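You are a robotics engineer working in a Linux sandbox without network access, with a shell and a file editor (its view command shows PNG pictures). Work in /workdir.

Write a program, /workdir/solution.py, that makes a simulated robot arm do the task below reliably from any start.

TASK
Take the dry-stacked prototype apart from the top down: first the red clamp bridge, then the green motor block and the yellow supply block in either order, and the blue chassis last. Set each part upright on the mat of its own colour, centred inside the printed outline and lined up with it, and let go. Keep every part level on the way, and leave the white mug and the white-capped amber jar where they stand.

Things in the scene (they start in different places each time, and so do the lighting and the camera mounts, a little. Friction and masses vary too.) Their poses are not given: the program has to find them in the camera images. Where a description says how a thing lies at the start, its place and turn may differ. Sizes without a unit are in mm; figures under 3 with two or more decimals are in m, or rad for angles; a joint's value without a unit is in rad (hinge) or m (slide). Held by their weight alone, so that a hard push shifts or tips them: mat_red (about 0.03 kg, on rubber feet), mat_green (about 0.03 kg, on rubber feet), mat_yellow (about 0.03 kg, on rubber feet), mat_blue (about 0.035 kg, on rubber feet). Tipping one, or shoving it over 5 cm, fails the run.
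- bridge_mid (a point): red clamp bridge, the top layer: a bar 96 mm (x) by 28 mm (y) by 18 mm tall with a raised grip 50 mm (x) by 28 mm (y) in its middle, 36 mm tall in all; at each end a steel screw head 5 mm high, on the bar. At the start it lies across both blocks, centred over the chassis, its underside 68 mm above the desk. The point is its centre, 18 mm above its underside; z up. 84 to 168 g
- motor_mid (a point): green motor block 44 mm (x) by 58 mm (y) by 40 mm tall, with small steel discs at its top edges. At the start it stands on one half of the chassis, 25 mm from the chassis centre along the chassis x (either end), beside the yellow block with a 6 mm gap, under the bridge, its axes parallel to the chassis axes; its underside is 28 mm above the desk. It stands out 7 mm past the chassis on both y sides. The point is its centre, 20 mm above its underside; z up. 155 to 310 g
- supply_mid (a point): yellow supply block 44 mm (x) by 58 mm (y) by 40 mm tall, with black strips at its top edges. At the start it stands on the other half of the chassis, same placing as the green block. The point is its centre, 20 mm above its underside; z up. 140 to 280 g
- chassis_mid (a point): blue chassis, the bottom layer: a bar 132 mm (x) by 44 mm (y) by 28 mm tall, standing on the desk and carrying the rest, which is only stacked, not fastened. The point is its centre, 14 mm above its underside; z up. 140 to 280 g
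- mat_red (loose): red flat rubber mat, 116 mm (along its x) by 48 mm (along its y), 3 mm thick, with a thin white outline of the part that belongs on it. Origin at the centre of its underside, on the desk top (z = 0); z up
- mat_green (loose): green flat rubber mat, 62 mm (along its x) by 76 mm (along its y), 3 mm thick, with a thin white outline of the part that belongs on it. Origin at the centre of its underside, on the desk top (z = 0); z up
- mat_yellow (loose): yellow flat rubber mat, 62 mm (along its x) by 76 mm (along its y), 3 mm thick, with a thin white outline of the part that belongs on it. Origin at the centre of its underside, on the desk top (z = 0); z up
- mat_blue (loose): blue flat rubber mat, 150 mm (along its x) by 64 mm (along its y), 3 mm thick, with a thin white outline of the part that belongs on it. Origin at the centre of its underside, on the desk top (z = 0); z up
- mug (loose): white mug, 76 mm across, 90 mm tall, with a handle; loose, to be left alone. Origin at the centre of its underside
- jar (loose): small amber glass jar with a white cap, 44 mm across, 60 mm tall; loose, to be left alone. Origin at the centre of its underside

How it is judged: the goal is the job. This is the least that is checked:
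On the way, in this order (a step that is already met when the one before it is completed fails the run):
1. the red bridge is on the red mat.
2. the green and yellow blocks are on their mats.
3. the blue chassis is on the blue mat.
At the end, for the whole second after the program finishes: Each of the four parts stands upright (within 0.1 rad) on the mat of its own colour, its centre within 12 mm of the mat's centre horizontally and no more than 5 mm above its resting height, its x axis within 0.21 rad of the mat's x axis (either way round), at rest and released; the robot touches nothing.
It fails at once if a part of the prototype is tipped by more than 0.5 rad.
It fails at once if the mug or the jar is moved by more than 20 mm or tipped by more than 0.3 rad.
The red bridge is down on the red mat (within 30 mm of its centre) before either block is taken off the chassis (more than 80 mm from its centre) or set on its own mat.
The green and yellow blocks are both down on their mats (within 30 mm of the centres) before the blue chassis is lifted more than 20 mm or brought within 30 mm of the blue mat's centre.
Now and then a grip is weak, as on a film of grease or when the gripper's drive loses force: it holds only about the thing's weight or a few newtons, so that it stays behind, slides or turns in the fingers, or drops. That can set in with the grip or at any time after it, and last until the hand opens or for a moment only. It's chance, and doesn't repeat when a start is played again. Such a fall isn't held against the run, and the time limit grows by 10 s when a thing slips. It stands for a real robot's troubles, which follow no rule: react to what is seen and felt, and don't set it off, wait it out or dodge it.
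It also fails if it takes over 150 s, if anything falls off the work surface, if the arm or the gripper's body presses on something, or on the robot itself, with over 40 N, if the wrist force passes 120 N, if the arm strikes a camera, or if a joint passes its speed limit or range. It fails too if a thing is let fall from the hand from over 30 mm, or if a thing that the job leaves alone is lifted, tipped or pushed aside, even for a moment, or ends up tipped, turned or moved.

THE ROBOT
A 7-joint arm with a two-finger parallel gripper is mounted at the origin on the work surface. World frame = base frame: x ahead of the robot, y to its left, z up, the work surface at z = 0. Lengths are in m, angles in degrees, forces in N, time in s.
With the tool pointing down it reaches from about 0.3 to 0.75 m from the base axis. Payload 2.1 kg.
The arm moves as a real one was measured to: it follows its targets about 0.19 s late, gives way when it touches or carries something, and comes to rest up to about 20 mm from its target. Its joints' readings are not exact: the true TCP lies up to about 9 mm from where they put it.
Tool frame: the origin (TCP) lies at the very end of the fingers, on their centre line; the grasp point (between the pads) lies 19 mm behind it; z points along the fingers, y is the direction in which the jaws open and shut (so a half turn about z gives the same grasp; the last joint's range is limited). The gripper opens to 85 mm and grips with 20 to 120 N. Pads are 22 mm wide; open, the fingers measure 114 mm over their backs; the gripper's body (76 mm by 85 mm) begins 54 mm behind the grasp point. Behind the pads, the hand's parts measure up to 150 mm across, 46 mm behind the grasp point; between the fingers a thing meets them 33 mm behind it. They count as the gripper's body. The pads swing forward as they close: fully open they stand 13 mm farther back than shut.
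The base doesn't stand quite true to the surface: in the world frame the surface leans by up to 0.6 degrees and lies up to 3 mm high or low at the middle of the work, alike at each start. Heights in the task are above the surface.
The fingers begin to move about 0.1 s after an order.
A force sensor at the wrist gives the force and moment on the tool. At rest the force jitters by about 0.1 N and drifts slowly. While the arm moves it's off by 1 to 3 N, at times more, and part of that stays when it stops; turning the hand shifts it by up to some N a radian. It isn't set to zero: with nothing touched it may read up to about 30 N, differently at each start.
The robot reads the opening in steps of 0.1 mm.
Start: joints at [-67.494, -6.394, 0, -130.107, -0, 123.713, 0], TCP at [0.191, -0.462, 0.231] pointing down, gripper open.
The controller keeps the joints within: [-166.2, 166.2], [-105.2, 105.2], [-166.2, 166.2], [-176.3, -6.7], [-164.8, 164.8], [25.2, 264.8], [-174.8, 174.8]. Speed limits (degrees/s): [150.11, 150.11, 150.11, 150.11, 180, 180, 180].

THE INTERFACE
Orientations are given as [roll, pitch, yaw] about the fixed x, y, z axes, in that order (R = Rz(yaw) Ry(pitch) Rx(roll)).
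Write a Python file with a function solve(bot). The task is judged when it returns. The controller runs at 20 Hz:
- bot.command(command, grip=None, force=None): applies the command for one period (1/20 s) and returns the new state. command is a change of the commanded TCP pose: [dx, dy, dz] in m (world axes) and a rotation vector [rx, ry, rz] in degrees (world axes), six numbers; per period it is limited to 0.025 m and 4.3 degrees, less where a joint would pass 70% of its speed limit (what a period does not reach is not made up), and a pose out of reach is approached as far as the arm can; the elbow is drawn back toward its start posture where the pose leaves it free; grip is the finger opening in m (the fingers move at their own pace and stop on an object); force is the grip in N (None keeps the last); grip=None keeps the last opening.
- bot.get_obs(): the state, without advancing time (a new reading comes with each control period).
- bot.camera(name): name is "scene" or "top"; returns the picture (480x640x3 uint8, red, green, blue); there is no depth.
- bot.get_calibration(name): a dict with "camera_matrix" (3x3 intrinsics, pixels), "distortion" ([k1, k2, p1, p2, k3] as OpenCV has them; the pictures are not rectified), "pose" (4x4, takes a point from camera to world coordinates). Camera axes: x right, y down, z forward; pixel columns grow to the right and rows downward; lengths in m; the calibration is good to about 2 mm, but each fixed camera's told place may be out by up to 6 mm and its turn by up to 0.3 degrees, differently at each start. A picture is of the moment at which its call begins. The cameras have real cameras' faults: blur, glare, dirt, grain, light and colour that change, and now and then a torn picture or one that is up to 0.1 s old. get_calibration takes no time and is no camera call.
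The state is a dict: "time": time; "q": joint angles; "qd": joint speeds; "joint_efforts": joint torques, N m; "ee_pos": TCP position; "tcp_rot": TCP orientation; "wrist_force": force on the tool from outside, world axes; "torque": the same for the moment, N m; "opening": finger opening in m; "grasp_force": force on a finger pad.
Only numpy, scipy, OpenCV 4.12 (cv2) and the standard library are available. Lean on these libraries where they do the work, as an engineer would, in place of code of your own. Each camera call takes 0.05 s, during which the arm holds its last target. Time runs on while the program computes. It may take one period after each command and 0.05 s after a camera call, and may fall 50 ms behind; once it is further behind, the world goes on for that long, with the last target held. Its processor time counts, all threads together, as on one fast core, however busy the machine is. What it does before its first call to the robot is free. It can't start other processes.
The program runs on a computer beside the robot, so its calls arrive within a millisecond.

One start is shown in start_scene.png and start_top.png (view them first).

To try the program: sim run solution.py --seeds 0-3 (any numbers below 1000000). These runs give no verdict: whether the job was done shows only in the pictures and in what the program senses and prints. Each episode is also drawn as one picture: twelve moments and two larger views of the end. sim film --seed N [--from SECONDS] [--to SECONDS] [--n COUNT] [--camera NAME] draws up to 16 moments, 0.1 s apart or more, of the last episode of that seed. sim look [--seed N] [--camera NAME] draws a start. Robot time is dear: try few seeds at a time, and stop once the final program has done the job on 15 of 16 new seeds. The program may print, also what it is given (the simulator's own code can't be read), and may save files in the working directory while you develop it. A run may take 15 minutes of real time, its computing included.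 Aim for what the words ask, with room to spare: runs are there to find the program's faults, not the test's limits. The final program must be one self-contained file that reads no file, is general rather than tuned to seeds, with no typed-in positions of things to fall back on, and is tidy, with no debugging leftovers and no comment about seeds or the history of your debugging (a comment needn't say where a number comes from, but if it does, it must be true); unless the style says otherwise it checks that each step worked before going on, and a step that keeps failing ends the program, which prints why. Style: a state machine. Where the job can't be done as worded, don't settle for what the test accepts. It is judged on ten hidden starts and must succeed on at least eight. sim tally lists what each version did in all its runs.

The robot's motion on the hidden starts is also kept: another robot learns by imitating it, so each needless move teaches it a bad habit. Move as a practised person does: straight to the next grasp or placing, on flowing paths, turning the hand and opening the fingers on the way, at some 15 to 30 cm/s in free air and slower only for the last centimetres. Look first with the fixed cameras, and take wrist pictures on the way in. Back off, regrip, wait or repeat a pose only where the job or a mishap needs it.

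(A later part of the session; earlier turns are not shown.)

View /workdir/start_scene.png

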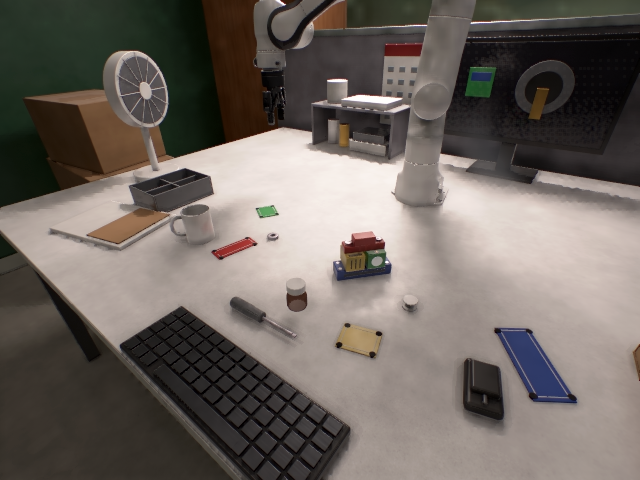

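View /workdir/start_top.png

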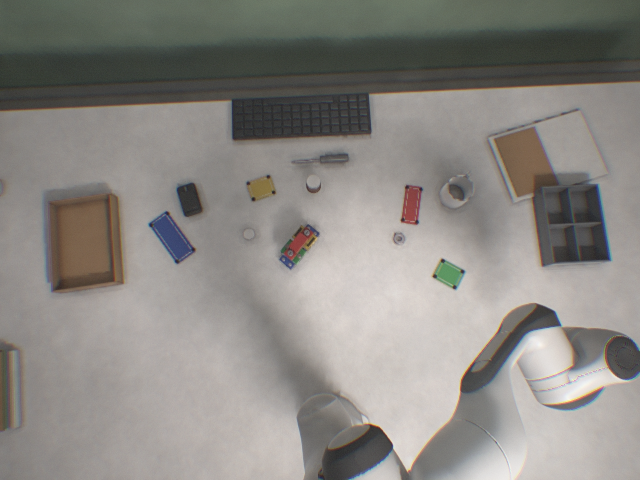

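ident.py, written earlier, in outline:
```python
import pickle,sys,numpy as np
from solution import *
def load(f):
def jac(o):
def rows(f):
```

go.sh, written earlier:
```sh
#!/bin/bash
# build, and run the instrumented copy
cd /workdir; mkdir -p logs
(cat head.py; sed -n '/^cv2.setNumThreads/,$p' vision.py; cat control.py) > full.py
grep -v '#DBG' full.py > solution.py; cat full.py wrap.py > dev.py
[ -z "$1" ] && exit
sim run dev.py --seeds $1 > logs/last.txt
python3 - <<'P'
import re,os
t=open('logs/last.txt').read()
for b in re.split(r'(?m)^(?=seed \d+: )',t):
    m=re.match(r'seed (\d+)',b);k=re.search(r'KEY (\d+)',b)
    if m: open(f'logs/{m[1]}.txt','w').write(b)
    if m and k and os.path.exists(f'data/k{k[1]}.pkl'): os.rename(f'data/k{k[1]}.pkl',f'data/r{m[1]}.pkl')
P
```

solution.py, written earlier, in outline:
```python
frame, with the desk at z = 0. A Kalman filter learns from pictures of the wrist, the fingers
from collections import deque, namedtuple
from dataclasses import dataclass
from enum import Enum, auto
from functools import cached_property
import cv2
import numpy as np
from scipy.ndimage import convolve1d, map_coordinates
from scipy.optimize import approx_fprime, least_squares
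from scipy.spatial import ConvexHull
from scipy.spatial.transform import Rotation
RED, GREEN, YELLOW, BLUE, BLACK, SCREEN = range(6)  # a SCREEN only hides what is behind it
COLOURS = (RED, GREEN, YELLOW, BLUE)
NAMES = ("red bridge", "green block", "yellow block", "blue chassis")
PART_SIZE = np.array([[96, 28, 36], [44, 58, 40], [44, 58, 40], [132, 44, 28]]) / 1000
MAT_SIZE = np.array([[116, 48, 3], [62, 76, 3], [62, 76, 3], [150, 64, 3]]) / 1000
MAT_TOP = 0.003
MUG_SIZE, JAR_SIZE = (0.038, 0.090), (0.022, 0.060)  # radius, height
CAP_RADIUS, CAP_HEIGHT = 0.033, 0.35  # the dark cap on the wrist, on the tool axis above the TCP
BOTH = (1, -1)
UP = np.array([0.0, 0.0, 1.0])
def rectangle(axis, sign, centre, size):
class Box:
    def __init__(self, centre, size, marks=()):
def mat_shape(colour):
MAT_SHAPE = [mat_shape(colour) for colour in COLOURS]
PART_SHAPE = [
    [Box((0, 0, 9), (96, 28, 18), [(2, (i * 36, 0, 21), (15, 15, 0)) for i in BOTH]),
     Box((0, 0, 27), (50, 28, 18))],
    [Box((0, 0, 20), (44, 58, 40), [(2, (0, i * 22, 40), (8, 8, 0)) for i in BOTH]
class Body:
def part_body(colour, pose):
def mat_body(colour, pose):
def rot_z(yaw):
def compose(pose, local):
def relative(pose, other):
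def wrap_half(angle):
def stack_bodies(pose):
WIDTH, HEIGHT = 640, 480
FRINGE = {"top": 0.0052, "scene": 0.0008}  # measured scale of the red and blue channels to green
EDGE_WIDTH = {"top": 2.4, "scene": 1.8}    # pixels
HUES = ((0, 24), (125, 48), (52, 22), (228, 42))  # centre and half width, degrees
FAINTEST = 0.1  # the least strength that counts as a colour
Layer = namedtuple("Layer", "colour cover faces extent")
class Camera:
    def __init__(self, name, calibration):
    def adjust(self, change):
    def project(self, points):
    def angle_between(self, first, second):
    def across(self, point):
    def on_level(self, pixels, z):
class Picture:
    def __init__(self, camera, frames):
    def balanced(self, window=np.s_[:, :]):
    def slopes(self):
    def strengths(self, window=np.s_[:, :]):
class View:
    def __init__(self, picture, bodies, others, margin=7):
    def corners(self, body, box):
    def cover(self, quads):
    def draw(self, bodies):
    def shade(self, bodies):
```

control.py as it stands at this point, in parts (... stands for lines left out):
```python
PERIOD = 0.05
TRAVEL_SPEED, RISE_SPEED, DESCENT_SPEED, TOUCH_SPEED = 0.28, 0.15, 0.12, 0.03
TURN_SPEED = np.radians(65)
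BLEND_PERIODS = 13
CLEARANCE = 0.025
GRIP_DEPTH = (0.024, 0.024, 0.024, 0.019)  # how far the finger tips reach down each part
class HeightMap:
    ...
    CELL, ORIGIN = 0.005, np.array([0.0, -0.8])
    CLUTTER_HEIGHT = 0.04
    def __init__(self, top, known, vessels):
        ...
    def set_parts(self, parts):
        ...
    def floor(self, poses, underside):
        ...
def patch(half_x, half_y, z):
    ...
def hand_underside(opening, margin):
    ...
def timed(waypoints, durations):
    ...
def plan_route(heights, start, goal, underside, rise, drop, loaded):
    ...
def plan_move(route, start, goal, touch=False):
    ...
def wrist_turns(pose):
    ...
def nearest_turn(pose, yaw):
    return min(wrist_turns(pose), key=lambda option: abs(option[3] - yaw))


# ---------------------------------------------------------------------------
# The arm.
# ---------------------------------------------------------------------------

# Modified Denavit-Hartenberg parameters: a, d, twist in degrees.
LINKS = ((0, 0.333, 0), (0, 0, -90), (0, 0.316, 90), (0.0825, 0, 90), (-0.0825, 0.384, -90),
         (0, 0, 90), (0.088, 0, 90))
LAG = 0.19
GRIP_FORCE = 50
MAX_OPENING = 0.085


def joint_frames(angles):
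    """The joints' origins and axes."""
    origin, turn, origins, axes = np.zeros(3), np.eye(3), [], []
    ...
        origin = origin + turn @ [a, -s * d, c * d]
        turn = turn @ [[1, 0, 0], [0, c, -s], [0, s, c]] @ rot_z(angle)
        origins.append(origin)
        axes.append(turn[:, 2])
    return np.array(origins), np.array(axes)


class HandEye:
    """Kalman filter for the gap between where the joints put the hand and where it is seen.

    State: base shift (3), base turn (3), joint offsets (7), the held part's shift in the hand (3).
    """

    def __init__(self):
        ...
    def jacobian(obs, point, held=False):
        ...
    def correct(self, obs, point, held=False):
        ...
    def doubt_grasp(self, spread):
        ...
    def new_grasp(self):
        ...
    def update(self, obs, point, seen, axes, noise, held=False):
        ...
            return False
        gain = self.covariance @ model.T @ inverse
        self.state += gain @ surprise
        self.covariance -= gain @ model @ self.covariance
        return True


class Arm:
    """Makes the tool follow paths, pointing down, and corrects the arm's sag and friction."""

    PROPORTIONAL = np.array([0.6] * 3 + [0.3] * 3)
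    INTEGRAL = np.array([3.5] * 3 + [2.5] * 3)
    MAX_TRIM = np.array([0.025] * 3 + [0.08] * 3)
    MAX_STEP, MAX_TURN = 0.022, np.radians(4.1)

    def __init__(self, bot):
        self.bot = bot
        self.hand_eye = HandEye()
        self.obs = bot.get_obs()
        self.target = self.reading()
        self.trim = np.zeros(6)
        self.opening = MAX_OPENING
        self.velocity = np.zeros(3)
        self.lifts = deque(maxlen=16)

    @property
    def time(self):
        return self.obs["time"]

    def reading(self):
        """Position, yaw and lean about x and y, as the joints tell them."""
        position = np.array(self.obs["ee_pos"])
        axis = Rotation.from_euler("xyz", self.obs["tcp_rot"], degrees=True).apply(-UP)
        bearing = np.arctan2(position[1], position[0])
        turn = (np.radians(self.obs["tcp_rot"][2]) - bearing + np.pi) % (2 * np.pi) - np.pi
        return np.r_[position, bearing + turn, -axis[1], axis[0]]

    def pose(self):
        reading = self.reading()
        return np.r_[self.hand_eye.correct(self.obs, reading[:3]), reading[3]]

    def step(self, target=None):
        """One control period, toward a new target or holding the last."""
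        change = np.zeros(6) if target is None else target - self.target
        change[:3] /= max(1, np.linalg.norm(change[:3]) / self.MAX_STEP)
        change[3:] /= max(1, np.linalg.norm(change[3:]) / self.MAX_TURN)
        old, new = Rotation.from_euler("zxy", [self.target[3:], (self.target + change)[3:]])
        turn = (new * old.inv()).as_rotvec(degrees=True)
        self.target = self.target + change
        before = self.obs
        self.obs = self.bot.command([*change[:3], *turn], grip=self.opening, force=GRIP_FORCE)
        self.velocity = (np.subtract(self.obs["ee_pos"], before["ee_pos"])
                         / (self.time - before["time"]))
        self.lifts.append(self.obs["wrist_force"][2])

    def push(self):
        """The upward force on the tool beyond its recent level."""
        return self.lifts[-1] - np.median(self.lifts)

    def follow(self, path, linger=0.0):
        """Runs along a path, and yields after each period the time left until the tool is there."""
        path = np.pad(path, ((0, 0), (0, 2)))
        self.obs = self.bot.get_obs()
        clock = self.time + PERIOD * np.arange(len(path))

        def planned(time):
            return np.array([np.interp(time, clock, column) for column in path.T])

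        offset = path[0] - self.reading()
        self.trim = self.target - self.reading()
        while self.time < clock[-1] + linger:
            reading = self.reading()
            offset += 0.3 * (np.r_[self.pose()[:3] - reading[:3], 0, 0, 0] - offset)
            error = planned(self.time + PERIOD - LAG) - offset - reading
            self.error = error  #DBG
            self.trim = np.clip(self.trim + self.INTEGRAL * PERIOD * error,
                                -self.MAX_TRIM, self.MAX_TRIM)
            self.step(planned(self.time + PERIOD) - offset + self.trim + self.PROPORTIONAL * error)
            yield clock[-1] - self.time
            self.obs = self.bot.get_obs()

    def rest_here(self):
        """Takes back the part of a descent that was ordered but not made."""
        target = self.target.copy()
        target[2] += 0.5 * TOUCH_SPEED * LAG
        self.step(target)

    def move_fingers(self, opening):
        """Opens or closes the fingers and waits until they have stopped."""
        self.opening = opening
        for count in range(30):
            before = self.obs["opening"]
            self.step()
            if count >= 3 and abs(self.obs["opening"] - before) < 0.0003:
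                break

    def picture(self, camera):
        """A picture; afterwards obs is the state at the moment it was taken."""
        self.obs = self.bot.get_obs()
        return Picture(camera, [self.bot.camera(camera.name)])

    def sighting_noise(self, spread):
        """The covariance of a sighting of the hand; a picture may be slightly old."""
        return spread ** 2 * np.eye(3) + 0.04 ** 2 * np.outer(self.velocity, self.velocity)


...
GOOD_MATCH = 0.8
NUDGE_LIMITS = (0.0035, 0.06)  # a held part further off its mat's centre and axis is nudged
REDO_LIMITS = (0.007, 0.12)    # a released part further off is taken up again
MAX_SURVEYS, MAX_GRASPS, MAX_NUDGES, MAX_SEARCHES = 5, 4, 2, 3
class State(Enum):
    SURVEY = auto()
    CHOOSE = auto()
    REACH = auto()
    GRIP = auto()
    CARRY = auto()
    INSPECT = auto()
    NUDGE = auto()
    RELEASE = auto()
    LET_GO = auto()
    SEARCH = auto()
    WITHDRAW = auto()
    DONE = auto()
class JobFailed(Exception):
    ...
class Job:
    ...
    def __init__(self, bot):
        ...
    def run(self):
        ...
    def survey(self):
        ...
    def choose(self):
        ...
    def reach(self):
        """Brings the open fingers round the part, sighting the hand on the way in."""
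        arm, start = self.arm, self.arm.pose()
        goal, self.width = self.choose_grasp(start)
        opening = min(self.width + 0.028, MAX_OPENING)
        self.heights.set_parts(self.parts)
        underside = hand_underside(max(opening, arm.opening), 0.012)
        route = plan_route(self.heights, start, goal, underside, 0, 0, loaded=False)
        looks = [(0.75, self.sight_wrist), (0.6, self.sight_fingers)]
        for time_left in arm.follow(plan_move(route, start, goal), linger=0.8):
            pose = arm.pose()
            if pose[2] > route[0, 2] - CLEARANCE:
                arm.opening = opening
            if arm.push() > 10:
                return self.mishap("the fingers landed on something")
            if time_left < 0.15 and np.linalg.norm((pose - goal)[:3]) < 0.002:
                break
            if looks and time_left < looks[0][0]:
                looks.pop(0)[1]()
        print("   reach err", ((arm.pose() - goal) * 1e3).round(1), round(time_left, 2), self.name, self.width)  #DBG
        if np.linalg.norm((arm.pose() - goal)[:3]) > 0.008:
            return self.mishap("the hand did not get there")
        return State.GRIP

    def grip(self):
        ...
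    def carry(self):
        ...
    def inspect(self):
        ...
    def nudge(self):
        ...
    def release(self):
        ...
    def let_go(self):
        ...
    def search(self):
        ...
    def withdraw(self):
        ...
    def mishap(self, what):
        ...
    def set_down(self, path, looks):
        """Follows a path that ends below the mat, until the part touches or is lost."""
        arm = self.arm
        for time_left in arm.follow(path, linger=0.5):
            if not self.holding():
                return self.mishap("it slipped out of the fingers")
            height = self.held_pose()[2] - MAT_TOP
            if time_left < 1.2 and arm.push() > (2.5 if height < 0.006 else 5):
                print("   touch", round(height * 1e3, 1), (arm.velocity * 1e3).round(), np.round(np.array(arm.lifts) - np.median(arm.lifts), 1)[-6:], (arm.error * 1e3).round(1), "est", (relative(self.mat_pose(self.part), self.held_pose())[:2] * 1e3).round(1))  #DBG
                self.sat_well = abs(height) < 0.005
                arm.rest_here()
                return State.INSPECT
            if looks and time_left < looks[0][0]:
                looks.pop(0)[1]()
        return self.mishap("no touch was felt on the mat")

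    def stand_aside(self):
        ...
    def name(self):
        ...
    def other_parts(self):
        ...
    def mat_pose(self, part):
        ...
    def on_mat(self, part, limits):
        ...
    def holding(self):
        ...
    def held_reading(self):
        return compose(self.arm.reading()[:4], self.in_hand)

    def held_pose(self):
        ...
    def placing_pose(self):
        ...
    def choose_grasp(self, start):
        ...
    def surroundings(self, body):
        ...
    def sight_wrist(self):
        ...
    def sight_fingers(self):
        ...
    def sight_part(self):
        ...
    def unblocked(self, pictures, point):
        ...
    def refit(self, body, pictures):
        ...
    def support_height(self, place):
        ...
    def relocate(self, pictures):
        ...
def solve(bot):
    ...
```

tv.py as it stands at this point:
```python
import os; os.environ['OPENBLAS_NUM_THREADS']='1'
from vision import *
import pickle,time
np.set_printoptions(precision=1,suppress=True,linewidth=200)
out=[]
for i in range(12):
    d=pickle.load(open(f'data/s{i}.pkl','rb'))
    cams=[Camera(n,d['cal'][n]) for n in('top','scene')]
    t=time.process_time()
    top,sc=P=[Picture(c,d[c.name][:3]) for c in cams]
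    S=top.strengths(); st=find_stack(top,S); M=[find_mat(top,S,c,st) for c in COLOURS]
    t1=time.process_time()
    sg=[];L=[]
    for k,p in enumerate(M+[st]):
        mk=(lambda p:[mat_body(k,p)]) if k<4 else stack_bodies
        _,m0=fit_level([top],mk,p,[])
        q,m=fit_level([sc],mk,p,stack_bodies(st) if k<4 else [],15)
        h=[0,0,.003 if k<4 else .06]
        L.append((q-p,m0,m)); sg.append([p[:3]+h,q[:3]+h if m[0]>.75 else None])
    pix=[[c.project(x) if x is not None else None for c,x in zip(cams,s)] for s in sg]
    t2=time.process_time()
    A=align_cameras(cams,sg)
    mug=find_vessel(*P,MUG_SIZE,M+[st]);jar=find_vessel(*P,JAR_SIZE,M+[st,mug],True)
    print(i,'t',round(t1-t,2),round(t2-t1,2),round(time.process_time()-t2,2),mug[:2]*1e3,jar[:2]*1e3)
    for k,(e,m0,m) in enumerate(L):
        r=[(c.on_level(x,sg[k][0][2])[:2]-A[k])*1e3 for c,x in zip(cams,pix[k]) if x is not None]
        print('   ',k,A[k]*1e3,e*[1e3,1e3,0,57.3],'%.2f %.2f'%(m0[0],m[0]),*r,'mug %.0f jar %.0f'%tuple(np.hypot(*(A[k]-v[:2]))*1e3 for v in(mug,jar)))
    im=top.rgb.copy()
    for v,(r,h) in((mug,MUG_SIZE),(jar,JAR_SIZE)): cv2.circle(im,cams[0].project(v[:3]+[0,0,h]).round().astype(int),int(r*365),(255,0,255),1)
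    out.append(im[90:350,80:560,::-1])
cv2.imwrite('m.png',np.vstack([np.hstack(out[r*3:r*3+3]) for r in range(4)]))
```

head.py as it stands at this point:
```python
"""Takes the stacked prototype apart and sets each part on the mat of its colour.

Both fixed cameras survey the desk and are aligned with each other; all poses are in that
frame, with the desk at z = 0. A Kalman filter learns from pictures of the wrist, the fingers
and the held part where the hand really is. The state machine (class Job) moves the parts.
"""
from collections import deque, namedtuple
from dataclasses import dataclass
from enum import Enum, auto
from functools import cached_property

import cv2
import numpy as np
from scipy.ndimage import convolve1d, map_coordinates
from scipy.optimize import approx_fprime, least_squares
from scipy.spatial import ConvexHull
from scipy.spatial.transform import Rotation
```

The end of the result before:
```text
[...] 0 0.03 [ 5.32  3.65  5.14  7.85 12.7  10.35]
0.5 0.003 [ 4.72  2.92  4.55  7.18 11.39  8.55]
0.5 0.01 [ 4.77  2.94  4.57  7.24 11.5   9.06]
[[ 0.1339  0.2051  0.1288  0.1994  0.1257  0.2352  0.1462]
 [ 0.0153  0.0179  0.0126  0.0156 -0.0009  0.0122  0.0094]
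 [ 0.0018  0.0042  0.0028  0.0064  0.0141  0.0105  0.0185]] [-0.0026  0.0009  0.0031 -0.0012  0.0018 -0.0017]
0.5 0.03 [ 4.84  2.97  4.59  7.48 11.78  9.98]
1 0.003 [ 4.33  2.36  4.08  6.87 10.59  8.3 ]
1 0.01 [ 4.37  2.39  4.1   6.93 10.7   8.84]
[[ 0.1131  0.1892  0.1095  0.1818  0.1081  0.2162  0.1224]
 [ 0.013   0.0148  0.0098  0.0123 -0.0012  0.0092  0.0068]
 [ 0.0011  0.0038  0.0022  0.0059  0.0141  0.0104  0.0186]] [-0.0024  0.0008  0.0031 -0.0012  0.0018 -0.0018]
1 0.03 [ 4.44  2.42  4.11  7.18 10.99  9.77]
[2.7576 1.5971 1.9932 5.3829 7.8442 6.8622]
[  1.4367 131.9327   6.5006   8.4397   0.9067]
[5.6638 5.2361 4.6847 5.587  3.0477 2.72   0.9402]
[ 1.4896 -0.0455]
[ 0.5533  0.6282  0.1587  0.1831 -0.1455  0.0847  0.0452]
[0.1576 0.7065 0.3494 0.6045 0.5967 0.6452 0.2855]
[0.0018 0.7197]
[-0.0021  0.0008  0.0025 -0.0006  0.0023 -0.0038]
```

```bash
cd /workdir; cat > id2.py <<'E'
from ident import *
def fk(q):
    origin, turn = np.zeros(3), np.eye(3)
    for (a, d, twist), angle in zip(LINKS, q):
        c, s = np.cos(np.radians(twist)), np.sin(np.radians(twist))
        origin = origin + turn @ [a, -s * d, c * d]
        turn = turn @ [[1, 0, 0], [0, c, -s], [0, s, c]] @ rot_z(angle)
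    return origin,turn
def series(f):
    O,T,TR=load(f);o=O[0];p,R=fk(np.radians(o['q']));tp=R.T@(o['ee_pos']-p);tR=R.T@Rotation.from_euler('xyz',o['tcp_rot'],degrees=True).as_matrix()
    q0=np.radians([-67.494,-6.394,0,-130.107,0,123.713,0]);p,R=fk(q0)
    T=T+p+R@tp-[.19124,-.46157,.22822];dR=Rotation.from_euler('xyz',[180,.345,-67.494],degrees=True).inv()*Rotation.from_matrix(R@tR)
    Q=np.radians([o['q'] for o in O]);QT=[]
    for i in range(len(O)):
        q=Q[min(i+3,len(O)-1)].copy()
        for _ in range(3):
            p,R=fk(q);x=p+R@tp
            q+=np.linalg.pinv(jac(dict(q=np.degrees(q),ee_pos=x)))@np.r_[T[i]-x,(TR[i]*dR*Rotation.from_matrix(R@tR).inv()).as_rotvec()]
        QT.append(q)
    return O,np.array([o['time'] for o in O]),Q,np.array(QT),tp
if __name__=='__main__':
  S=[series(f) for f in sys.argv[1:]];print(S[0][4])
  ims=[]
  for j in range(7):
    for dl in(0,.5,1,1.5,2):
      X=[];Y=[]
      for O,t,Q,QT,_ in S:
        for i in range(4,len(O)-2):
            if abs(t[i+1]-t[i-3]-.2)>1e-3 or max(O[k]['wrist_force'][2]-O[0]['wrist_force'][2] for k in range(i-2,i+2))>2.5: continue
            v=(Q[i+1,j]-Q[i-1,j])/.1;a=(Q[i+1,j]+Q[i-1,j]-2*Q[i,j])/.0025
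            if abs(v)<.01: continue
            X.append([v,a,np.sign(v),1,O[i]['joint_efforts'][j]/30*(j in(1,3)),(O[i]['grasp_force']>1)*jac(O[i])[2,j]*(j in(1,3,5))]);Y.append(np.interp(i-dl,range(len(O)),QT[:,j])-Q[i,j])
      X=np.array(X);Y=np.array(Y);c=np.linalg.lstsq(X,Y,rcond=None)[0];print(j+1,dl,len(Y),c,(Y-X@c).std().round(4))
E
python3 id2.py data/probe.pkl data/id1.pkl
```

```text
[ 0.     -0.      0.2804]
1 0 559 [ 0.1747  0.0166  0.0024 -0.0026  0.      0.    ] 0.0069
1 0.5 559 [ 0.1518  0.0138  0.0021 -0.0027  0.      0.    ] 0.0063
1 1 559 [ 0.1289  0.0111  0.0017 -0.0028  0.      0.    ] 0.0058
1 1.5 559 [ 0.1053  0.0089  0.0016 -0.0029  0.      0.    ] 0.0057
1 2 559 [ 0.0816  0.0066  0.0014 -0.003   0.      0.    ] 0.0056
2 0 575 [ 0.2217  0.0279  0.0187 -0.0207 -0.0041  0.0136] 0.0106
2 0.5 575 [ 0.2038  0.0231  0.0178 -0.022  -0.0048  0.0133] 0.0089
2 1 575 [ 0.1859  0.0183  0.017  -0.0233 -0.0055  0.0129] 0.0076
2 1.5 575 [ 0.1657  0.0141  0.0162 -0.0241 -0.0061  0.013 ] 0.0069
2 2 575 [ 0.1455  0.0098  0.0155 -0.0249 -0.0066  0.0131] 0.0066
3 0 542 [ 0.1601  0.0156 -0.0008  0.0018  0.      0.    ] 0.006
3 0.5 542 [ 0.1382  0.013  -0.0009  0.0018  0.      0.    ] 0.0059
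3 1 542 [ 0.1163  0.0104 -0.0009  0.0017  0.      0.    ] 0.006
3 1.5 542 [ 0.0928  0.0082 -0.0009  0.0017  0.      0.    ] 0.0061
3 2 542 [ 0.0694  0.006  -0.0009  0.0017  0.      0.    ] 0.0062
4 0 536 [ 0.2252  0.0236  0.0187  0.0007 -0.0115 -0.0054] 0.0141
4 0.5 536 [ 0.2042  0.0188  0.0182 -0.0062 -0.0021 -0.0052] 0.0129
4 1 536 [ 0.1832  0.014   0.0176 -0.0131  0.0074 -0.0051] 0.0121
4 1.5 536 [ 0.1604  0.0099  0.0174 -0.0173  0.0134 -0.0055] 0.0117
4 2 536 [ 0.1376  0.0058  0.0171 -0.0216  0.0195 -0.0059] 0.0116
5 0 337 [0.195  0.0097 0.0111 0.0024 0.     0.    ] 0.0045
5 0.5 337 [0.1711 0.0065 0.0111 0.0023 0.     0.    ] 0.0044
5 1 337 [0.1473 0.0033 0.0111 0.0023 0.     0.    ] 0.0044
5 1.5 337 [0.1227 0.0007 0.0111 0.0022 0.     0.    ] 0.0044
5 2 337 [ 0.098  -0.002   0.011   0.0022  0.      0.    ] 0.0044
6 0 412 [ 0.1584  0.0164  0.024  -0.0074  0.      0.0416] 0.0103
6 0.5 412 [ 0.1412  0.0133  0.0239 -0.0075  0.      0.0365] 0.0089
6 1 412 [ 0.124   0.0101  0.0237 -0.0075  0.      0.0315] 0.0079
6 1.5 412 [ 0.1037  0.0074  0.0235 -0.0076  0.      0.0287] 0.0073
6 2 412 [ 0.0834  0.0047  0.0233 -0.0076  0.      0.0258] 0.0071
7 0 473 [0.1739 0.0146 0.0196 0.001  0.     0.    ] 0.0075
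7 0.5 473 [0.1501 0.0113 0.0192 0.001  0.     0.    ] 0.0066
7 1 473 [0.1263 0.0079 0.0188 0.0009 0.     0.    ] 0.0062
7 1.5 473 [0.102  0.0053 0.0185 0.0008 0.     0.    ] 0.0061
7 2 473 [0.0777 0.0026 0.0183 0.0007 0.     0.    ] 0.0062
```

```bash
cd /workdir; cat > id3.py <<'E'
from id2 import *
S=[series(f) for f in sys.argv[1:]]
t=np.r_[S[0][1],S[1][1]+19];Q=np.vstack([s[2] for s in S]);QT=np.vstack([s[3] for s in S]);t0,t1=0,62
exec(''.join(open('pl.py').readlines()[3:9]))
V=np.gradient(Q,t,axis=0);A=np.gradient(V,t,axis=0)
R=np.roll(QT,1,0)-Q-V*[.13,.186,.116,.183,.147,.124,.126]-A*[.011,.018,.01,.014,.003,.01,.008]
cv2.imwrite('m.png',np.vstack([panel(np.c_[R[:,j],np.tanh(V[:,j]/.05)*.01,(Q[:,j]-Q[:,j].mean())*.03],-.05,.05,str(j+1),.01) for j in range(7)]))
E
python3 id3.py data/probe.pkl data/id1.pkl
```

View /workdir/m.png

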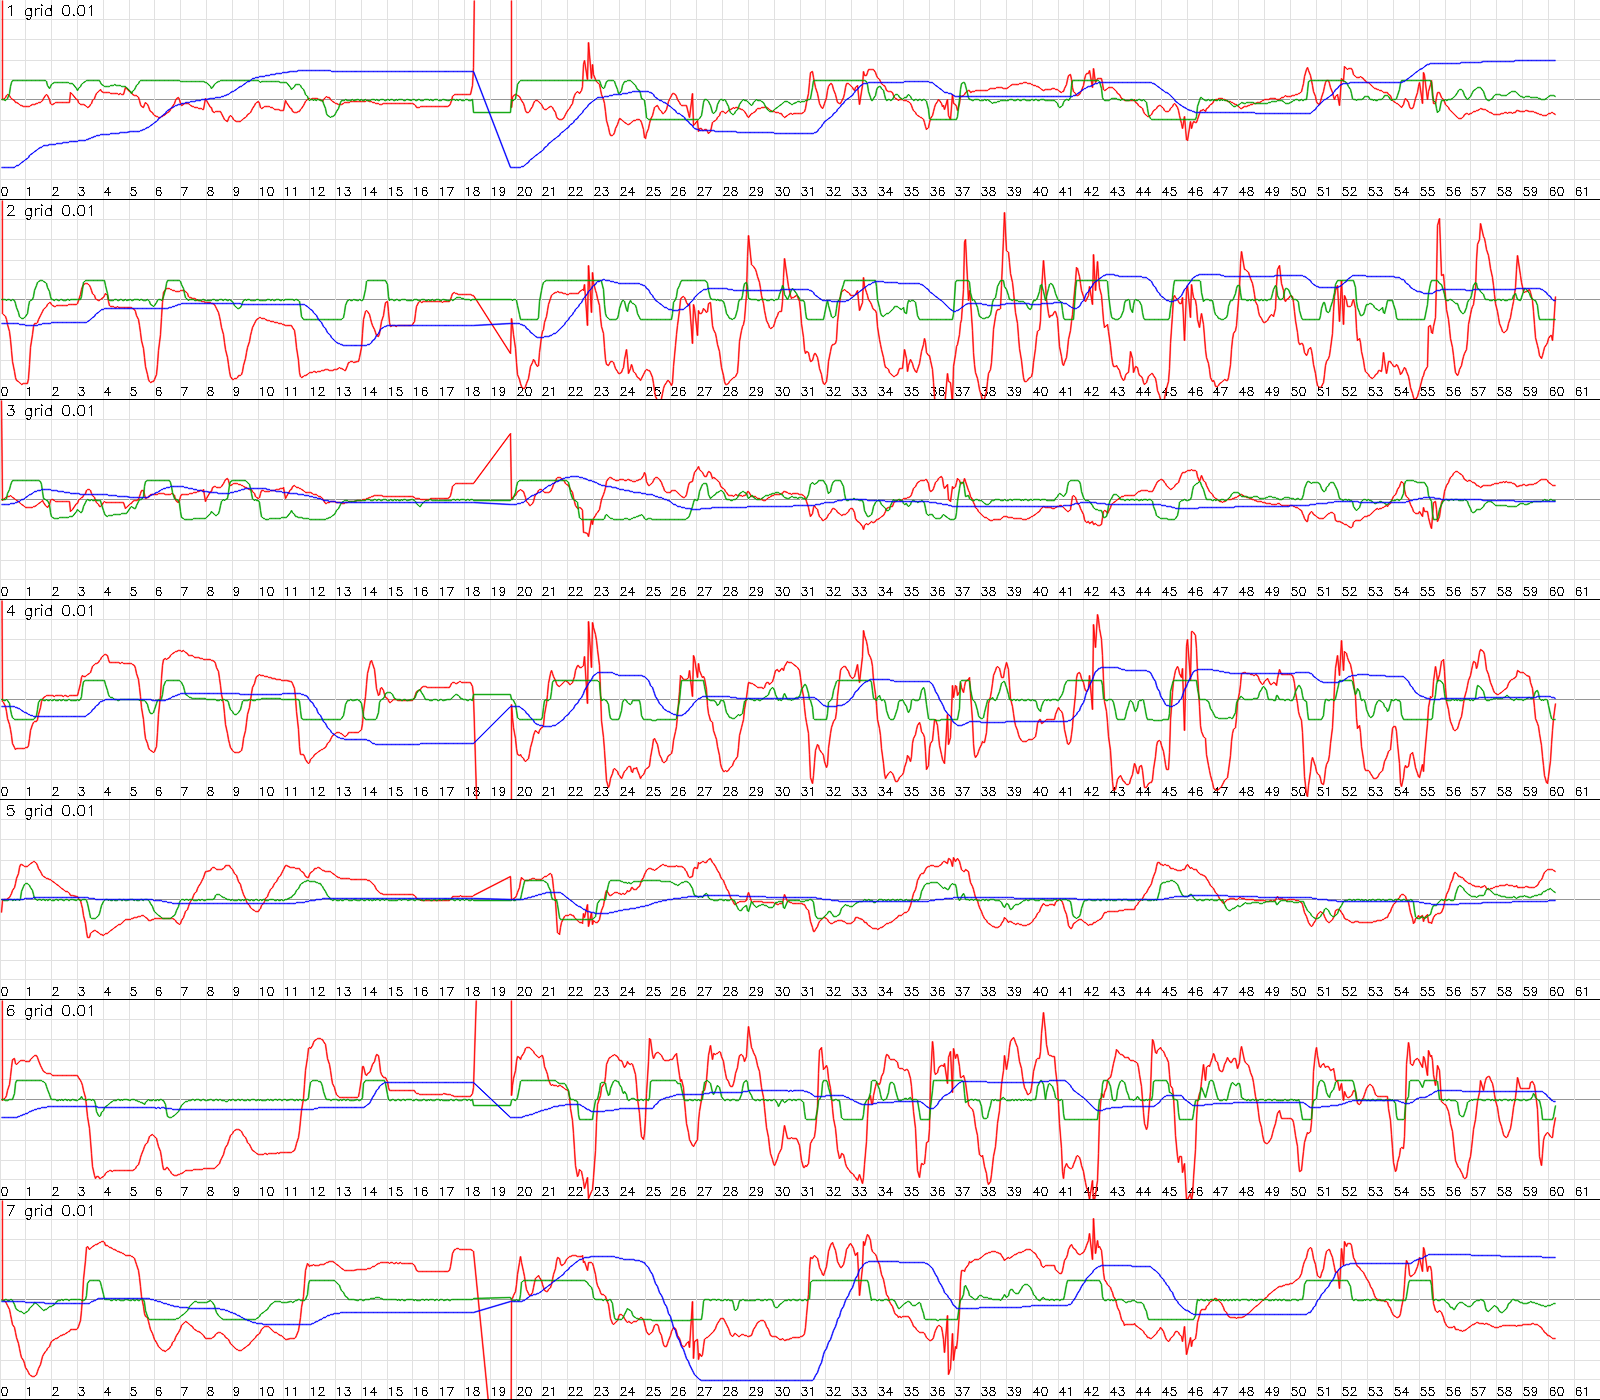

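```bash
cd /workdir; cat > id4.py <<'E'
from id2 import *
S=[series(f) for f in sys.argv[1:]]
R=[]
for n,(O,t,Q,QT,_) in enumerate(S):
    for i in range(4,len(O)-2):
        if abs(t[i+1]-t[i-3]-.2)>1e-3 or max(O[k]['wrist_force'][2]-O[0]['wrist_force'][2] for k in range(i-2,i+2))>2.5: continue
        v=(Q[i+1]-Q[i-1])/.1;a=(Q[i+1]+Q[i-1]-2*Q[i])/.0025
        if min(abs(v[[1,3]]))<.01: continue
        o=O[i];og,ax=joint_frames(o['q'])
        Je=jac(dict(q=o['q'],ee_pos=og[3]))[:3]*(np.arange(7)<3)
        R.append(([QT[i-k]-Q[i] for k in(1,2)],v,a,jac(o),jac(dict(q=o['q'],ee_pos=og[6]+.107*ax[6])),o['grasp_force']>1,Je,jac(dict(q=o['q'],ee_pos=og[6]))[:3],n))
E,V,A,J,Jf,H,Je,Jw,N=[np.array([r[k] for r in R]) for k in range(9)];W=np.array([1,1,1,.2,.2,.2]);print(len(R))
Kq=np.array([40,30,50,25,35,25,10.]);Dq=np.array([4,6,5,5,3,2,1.]);Jt=Jf.transpose(0,2,1);T=lambda a:a.transpose(0,2,1)
def res(p):
    y=E[:,0]*(1-p[0])+E[:,1]*p[0]
    K=Jt@(np.repeat(p[1:3],3)[:,None]*Jf)+np.diag(Kq);Dd=Jt@(np.repeat(p[3:5],3)[:,None]*Jf)+np.diag(p[5:12])
    M=p[12]*Jt[...,:3]@Jf[:,:3]+p[13]*T(Jw)@Jw+np.diag(p[14:21])
    tau=Dd@V[...,None]+M@A[...,None]+(p[21:28]*np.tanh(V/p[28])+p[30:37])[...,None]+(H*p[29]+p[37])[:,None,None]*Jt[:,:,2:3]
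    return (J@(y[...,None]-np.linalg.solve(K,tau)))[...,0]
p0=np.r_[.3,400,15,37,2,Dq,1,3,[.3]*7,[.5]*7,.01,2,[0]*8]
p=least_squares(lambda p:np.r_[(res(p)*W).ravel()*1e3,3*(p-p0)[5:]],p0,x_scale='jac',loss='soft_l1').x
print(res(p).std(0)*1e3);print(*np.split(p,[5,12,14,21,28,30]),sep='\n')
for n in set(N): print(n,res(p)[N==n].mean(0)*1e3,res(p)[N==n].std(0)*1e3)
np.save('plant.npy',p)
E
python3 id4.py data/probe.pkl data/id1.pkl
```

```text
433
[1.3335 1.2427 1.4673 4.2479 4.9665 5.1963]
[  0.3172 369.4336  14.6485  33.3922   1.9104]
[4.946  6.6148 3.6227 5.4076 2.9167 2.0659 0.8922]
[2.2567 2.5533]
[ 0.3749  0.8653 -0.0892  0.063   0.1065  0.0998  0.049 ]
[0.5429 1.0825 0.5927 0.7563 0.6871 0.723  0.4311]
[0.0017 1.6597]
[ 0.2435 -0.6178 -0.2065 -0.3573  0.1992 -0.161   0.0463  2.0764]
0 [-0.1359  0.1924  0.0705  0.0981  1.5655 -1.9744] [1.3296 1.2801 0.9098 4.4442 4.5075 4.0801]
1 [-0.2625  0.0432 -0.1251 -0.8085 -0.4291  1.0271] [1.3333 1.2278 1.6074 4.1561 5.0119 5.3099]
```

```bash
cd /workdir; python3 - <<'E'
s=open('control.py').read()
s=s.replace('''class HandEye:''','''def jacobians(angles):
    """The Jacobians of the wrist, the flange and the TCP."""
    origins, axes = joint_frames(angles)
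    return [np.vstack([np.cross(axes, origins[6] + length * axes[6] - origins).T, axes.T])
            for length in (0, 0.107, 0.2804)]


class Drive:
    """The arm as a mass that springs pull toward its target; figures fitted to logged motion."""

    DELAY = 0.115
    JOINT_STIFFNESS = np.diag([40, 30, 50, 25, 35, 25, 10])
    JOINT_DAMPING = np.diag([4.9, 6.6, 3.6, 5.4, 2.9, 2.1, 0.9])
    JOINT_INERTIA = np.diag([0.3, 0.85, 0, 0.06, 0.1, 0.1, 0.05])
    FLANGE_STIFFNESS = np.diag([370] * 3 + [14.6] * 3)
    FLANGE_DAMPING = np.diag([33.4] * 3 + [1.9] * 3)
    WRIST_MASS, FLANGE_MASS = 2.55, 2.25
    FRICTION = np.array([0.54, 1.08, 0.59, 0.76, 0.69, 0.72, 0.43])
    BIAS = np.array([0.24, -0.62, -0.21, -0.36, 0.2, -0.16, 0.05])
    OWN_LOAD, PART_LOAD = 2.1, 1.8
    CREEP = 0.02  # joint speed at which friction is mostly there, rad/s

    @classmethod
    def lead(cls, angles, speed, acceleration, heading, loaded):
        """How far the target must lie from the tool for it to move like this."""
        wrist, flange, tool = jacobians(angles)
        inverse = np.linalg.pinv(tool)
        stiffness = cls.JOINT_STIFFNESS + flange.T @ cls.FLANGE_STIFFNESS @ flange
        damping = cls.JOINT_DAMPING + flange.T @ cls.FLANGE_DAMPING @ flange
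        inertia = (cls.JOINT_INERTIA + cls.WRIST_MASS * wrist[:3].T @ wrist[:3]
                   + cls.FLANGE_MASS * flange[:3].T @ flange[:3])
        torque = (damping @ inverse @ speed + inertia @ inverse @ acceleration
                  + cls.FRICTION * np.tanh(inverse @ heading / cls.CREEP)
                  + cls.BIAS + flange[2] * (cls.OWN_LOAD + loaded * cls.PART_LOAD))
        stretch = np.linalg.solve(stiffness, torque)
        return jacobians(angles + np.degrees(stretch) / 2)[2] @ stretch


class HandEye:''')
a=s.index('class Arm:');b=s.index('    def move_fingers')
s=s[:a]+'''class Arm:
    """Makes the tool follow paths, pointing down.

    Six-vectors hold the position, the lean about x and y, and the yaw.
    """

    PROPORTIONAL, INTEGRAL, HOMING = 0.2, 1.5, 2.0
    MAX_TRIM = np.array([0.012] * 3 + [0.04] * 3)
    MAX_STEP, MAX_TURN = 0.0245, np.radians(4.2)

    def __init__(self, bot):
        self.bot = bot
        self.hand_eye = HandEye()
        self.obs = bot.get_obs()
        self.target = START_TARGET.copy()
        self.trim = np.zeros(6)
        self.opening = MAX_OPENING
        self.velocity = np.zeros(3)
        self.lifts = deque(maxlen=16)

    @property
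    def time(self):
        return self.obs["time"]

    def reading(self):
        """The tool's six-vector, as the joints tell it."""
        position = np.array(self.obs["ee_pos"])
        axis = Rotation.from_euler("xyz", self.obs["tcp_rot"], degrees=True).apply(-UP)
        bearing = np.arctan2(position[1], position[0])
        turn = (np.radians(self.obs["tcp_rot"][2]) - bearing + np.pi) % (2 * np.pi) - np.pi
        return np.r_[position, -axis[1], axis[0], bearing + turn]

    def pose(self):
        reading = self.reading()
        return np.r_[self.hand_eye.correct(self.obs, reading[:3]), reading[5]]

    def step(self, target=None):
        """One control period, toward a new target or holding the last."""
        change = np.zeros(6) if target is None else target - self.target
        change[:3] /= max(1, np.linalg.norm(change[:3]) / self.MAX_STEP)
        change[3:] /= max(1, np.linalg.norm(change[3:]) / self.MAX_TURN)
        old, new = Rotation.from_euler("XYZ", [self.target[3:], (self.target + change)[3:]])
        turn = (new * old.inv()).as_rotvec(degrees=True)
        self.target = self.target + change
        before = self.obs
        self.obs = self.bot.command([*change[:3], *turn], grip=self.opening, force=GRIP_FORCE)
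        self.velocity = (np.subtract(self.obs["ee_pos"], before["ee_pos"])
                         / (self.time - before["time"]))
        self.lifts.append(self.obs["wrist_force"][2])

    def push(self):
        """The upward force on the tool beyond its recent level."""
        return self.lifts[-1] - np.median(self.lifts)

    def follow(self, path, looks=(), linger=0.0, loaded=False):
        """Runs along a path, and yields after each period the time left.

        looks are pairs of a time left and a function that takes a picture then.
        """
        looks = list(looks)
        path = np.insert(np.pad(path, ((2, 2), (0, 0)), "edge"), [3, 3], 0, axis=1)
        speeds = np.gradient(path, PERIOD, axis=0)
        self.obs = self.bot.get_obs()
        clock = self.time + PERIOD * np.arange(len(path))
        motion = np.stack([path, speeds, np.gradient(speeds, PERIOD, axis=0)], 1)
        planned = interp1d(clock, motion, axis=0, bounds_error=False,
                           fill_value=(motion[0], motion[-1]))
        offset = path[0] - self.reading()
        while self.time < clock[-1] + linger:
            look = looks.pop(0)[1] if looks and clock[-1] - self.time < looks[0][0] else None
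            reading = self.reading()
            offset += 0.3 * (np.r_[self.pose()[:3] - reading[:3], 0, 0, 0] - offset)
            error = planned(self.time)[0] - offset - reading
            self.error = error  #DBG
            self.trim = np.clip(self.trim + self.INTEGRAL * PERIOD * error,
                                -self.MAX_TRIM, self.MAX_TRIM)
            # The target stays for two periods when a picture follows, so it aims further ahead.
            ahead = Drive.DELAY + (PERIOD / 2 if look else 0)
            place, speed, acceleration = planned(self.time + ahead)
            lead = Drive.lead(self.obs["q"] + ahead * np.array(self.obs["qd"]), speed,
                              acceleration, speed + self.HOMING * error, loaded)
            self.step(place - offset + lead + self.trim + self.PROPORTIONAL * error)
            yield clock[-1] - self.time
            if look:
                look()
                self.obs = self.bot.get_obs()

    def rest(self):
        """Takes the pull off the arm, so that it stays where it is."""
        still = np.zeros(6)
        self.step(self.reading() + Drive.lead(self.obs["q"], still, still, still, loaded=False))

'''+s[b:]
s=s.replace("LAG = 0.19\n","START_TARGET = np.array([0.191, -0.462, 0.231, 0, 0, np.radians(-67.494)])\n")
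s=s.replace("arm.rest_here()","arm.rest()").replace("self.arm.reading()[:4]","self.arm.reading()[[0, 1, 2, 5]]")
s=s.replace('''            if looks and time_left < looks[0][0]:
                looks.pop(0)[1]()
''','')
s=s.replace("goal), linger=0.8)","goal), looks, linger=0.8)").replace("follow(path, linger=0.5)","follow(path, looks, linger=0.5, loaded=True)")
open('control.py','w').write(s)
E
sed -i 's/^from scipy.ndimage/from scipy.interpolate import interp1d\nfrom scipy.ndimage/' head.py; ./go.sh
cat > tune.py <<'E'
import os; os.environ['OPENBLAS_NUM_THREADS']='1'
from id2 import *
import solution as S, multiprocessing as mp
q0=np.radians([-67.494,-6.394,0,-130.107,0,123.713,0])
class Bot:
    def __init__(s,rng):
        s.q=q0.copy();s.v=0*q0;s.t=0;s.qt=q0.copy();p,R=fk(q0);s.p=p+R[:,2]*.2804;s.R=Rotation.from_matrix(R);s.h=[s.qt]*4
        s.f=Drive.FRICTION*rng.uniform(.75,1.25,7);s.b=Drive.BIAS+rng.normal(0,.1,7)
    def get_obs(s):
        p,R=fk(s.q);return dict(time=s.t,q=np.degrees(s.q),qd=np.degrees(s.v),ee_pos=p+R[:,2]*.2804,tcp_rot=Rotation.from_matrix(R).as_euler('xyz',degrees=True),wrist_force=[0]*3)
    def command(s,c,**k):
        s.p=s.p+c[:3];s.R=Rotation.from_rotvec(c[3:],degrees=True)*s.R;q=s.qt.copy();q[2]*=.95
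        for _ in range(2):
            p,R=fk(q);q+=np.linalg.pinv(jacobians(np.degrees(q))[2])@np.r_[s.p-p-R[:,2]*.2804,(s.R*Rotation.from_matrix(R).inv()).as_rotvec()]
        s.qt=q;s.h=s.h[1:]+[q];w,f,_=jacobians(np.degrees(s.q));D=Drive
        K=D.JOINT_STIFFNESS+f.T@D.FLANGE_STIFFNESS@f;C=D.JOINT_DAMPING+f.T@D.FLANGE_DAMPING@f;M=D.JOINT_INERTIA+2.55*w[:3].T@w[:3]+2.25*f[:3].T@f[:3]+.02*np.eye(7)
        for i in range(10):
            u=2+(i+.5)/10-1.3;k=int(u);qt=s.h[k]+(s.h[k+1]-s.h[k])*(u-k);v=s.v
            for _ in range(4): v=np.linalg.solve(M/.005+C+np.diag(s.f/np.hypot(v,.001)),M@s.v/.005+K@(qt-s.q)-s.b-2.1*f[2])
            s.v=v;s.q=s.q+.005*v
        s.t+=.05;return s.get_obs()
def trial(a):
    Arm.PROPORTIONAL,Arm.INTEGRAL,Arm.HOMING,Drive.CREEP,S.BLEND_PERIODS=a;rng=np.random.default_rng(0);E=[];X=[];Z=[];JJ=[]
    for _ in range(4):
        arm=Arm(Bot(rng))
        for _ in range(5):
            b=rng.uniform(-.7,.7);g=np.r_[rot_z(b)@[rng.uniform(.45,.67),0,.02],b+rng.uniform(-1,1)];s=arm.pose();r=np.linspace(s,g,10);r[:,2]=np.linspace(max(s[2],.08),.07,10)
            done=0;T=[]
            for tl in arm.follow(plan_move(r,s,g,True),linger=.8):
                p=arm.pose();T.append(arm.target[:3])
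                if not done and tl<1.2 and p[2]<.02: done=1;E.append(np.hypot(*(p-g)[:2]));X.append(arm.velocity[2])
            Z.append(np.linalg.norm((p-g)[:3]+[0,0,.016]));JJ.append(np.diff(T,2,axis=0).std())
    return a,(np.array([np.mean(E),np.max(E),np.mean(X),np.std(X),np.mean(Z),np.mean(JJ)])*1e3).round(1)
import itertools
for r in sorted(mp.Pool(4).map(trial,list(itertools.product((0,.4),(.5,1.5),(2,4,8),(.015,.04),(15,)))),key=lambda r:r[1][0]): print(*r)
E
time python3 tune.py
```

```bash
cd /workdir; cat > caps.py <<'E'
import sys,pickle
from full import *
out=[]
for n in sys.argv[1:]:
  d=pickle.load(open(f'data/r{n}.pkl','rb'));c=Camera('top',d['cal']['top']);c.place,c.turn=d['cams'][0];r=[]
  for nm,o,im in d['ims'][6:]:
    if nm!='top':continue
    e=o['ee_pos']+Rotation.from_euler('xyz',o['tcp_rot'],degrees=True).apply(-CAP_HEIGHT*UP);P=Picture(c,[im]);s=find_wrist_cap(P,e);u=c.project(e)
    z=cv2.resize(cv2.getRectSubPix(P.rgb,(60,60),tuple(u)),(180,180),interpolation=cv2.INTER_CUBIC)
    if s is not None:
      a=np.linspace(0,6.28,24)
      for p in c.project(s+find_wrist_cap.last[0]/1e3*np.c_[np.cos(a),np.sin(a),0*a]): cv2.circle(z,np.int32(np.round((p-u)*3+89.5)),1,(255,0,0))
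    cv2.putText(z,'%.1f %.2f'%find_wrist_cap.last,(2,12),0,.45,(255,0,0));r.append(z)
  out.append(np.hstack((r+[0*z]*9)[:9]))
cv2.imwrite('m.png',np.vstack(out)[...,::-1])
E
python3 caps.py 1
```

View /workdir/m.png

```text
(0.4, 0.5, 4, 0.015, 15) [  0.7   2.1 -31.8   1.5   1.    0.8]
(0.4, 1.5, 4, 0.015, 15) [  0.7   2.  -31.7   1.8   0.9   0.8]
(0.4, 0.5, 2, 0.015, 15) [  0.8   1.4 -32.1   1.3   1.1   0.7]
(0.4, 0.5, 8, 0.015, 15) [  0.8   3.5 -32.    2.    0.8   0.9]
(0.4, 1.5, 2, 0.015, 15) [  0.8   1.2 -31.6   1.9   0.9   0.7]
(0.4, 0.5, 2, 0.04, 15) [  0.9   1.6 -32.    1.9   1.5   0.5]
(0.4, 0.5, 4, 0.04, 15) [  0.9   1.6 -31.4   2.    1.2   0.5]
(0.4, 1.5, 2, 0.04, 15) [  0.9   1.7 -31.3   2.5   1.    0.5]
(0.4, 1.5, 4, 0.04, 15) [  0.9   1.5 -31.2   2.6   0.8   0.5]
(0.4, 1.5, 8, 0.015, 15) [  0.9   3.7 -31.7   2.2   1.    0.9]
(0, 0.5, 4, 0.015, 15) [  1.    2.  -33.8   1.9   1.1   0.7]
(0, 0.5, 8, 0.015, 15) [  1.    3.3 -33.6   1.7   0.7   0.9]
(0.4, 0.5, 8, 0.04, 15) [  1.    2.1 -30.5   1.8   1.    0.5]
(0.4, 1.5, 8, 0.04, 15) [  1.    2.2 -30.8   2.1   0.8   0.5]
(0, 0.5, 4, 0.04, 15) [  1.1   2.1 -33.2   2.2   1.4   0.5]
(0, 1.5, 4, 0.015, 15) [  1.1   1.8 -32.5   1.8   0.9   0.7]
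(0, 1.5, 8, 0.015, 15) [  1.1   2.5 -32.2   2.2   0.8   0.9]
(0, 0.5, 2, 0.015, 15) [  1.2   2.2 -33.6   1.7   1.2   0.7]
(0, 0.5, 2, 0.04, 15) [  1.2   2.2 -33.3   2.1   1.7   0.5]
(0, 0.5, 8, 0.04, 15) [  1.2   2.  -32.8   2.5   1.1   0.5]
(0, 1.5, 4, 0.04, 15) [  1.2   1.9 -32.    2.1   1.    0.5]
(0, 1.5, 2, 0.015, 15) [  1.3   1.8 -32.5   1.8   1.    0.7]
(0, 1.5, 2, 0.04, 15) [  1.3   2.  -32.1   2.    1.3   0.5]
(0, 1.5, 8, 0.04, 15) [  1.3   2.2 -30.6   2.8   0.8   0.5]

real	0m30.358s
user	1m57.928s
sys	0m0.157s
```

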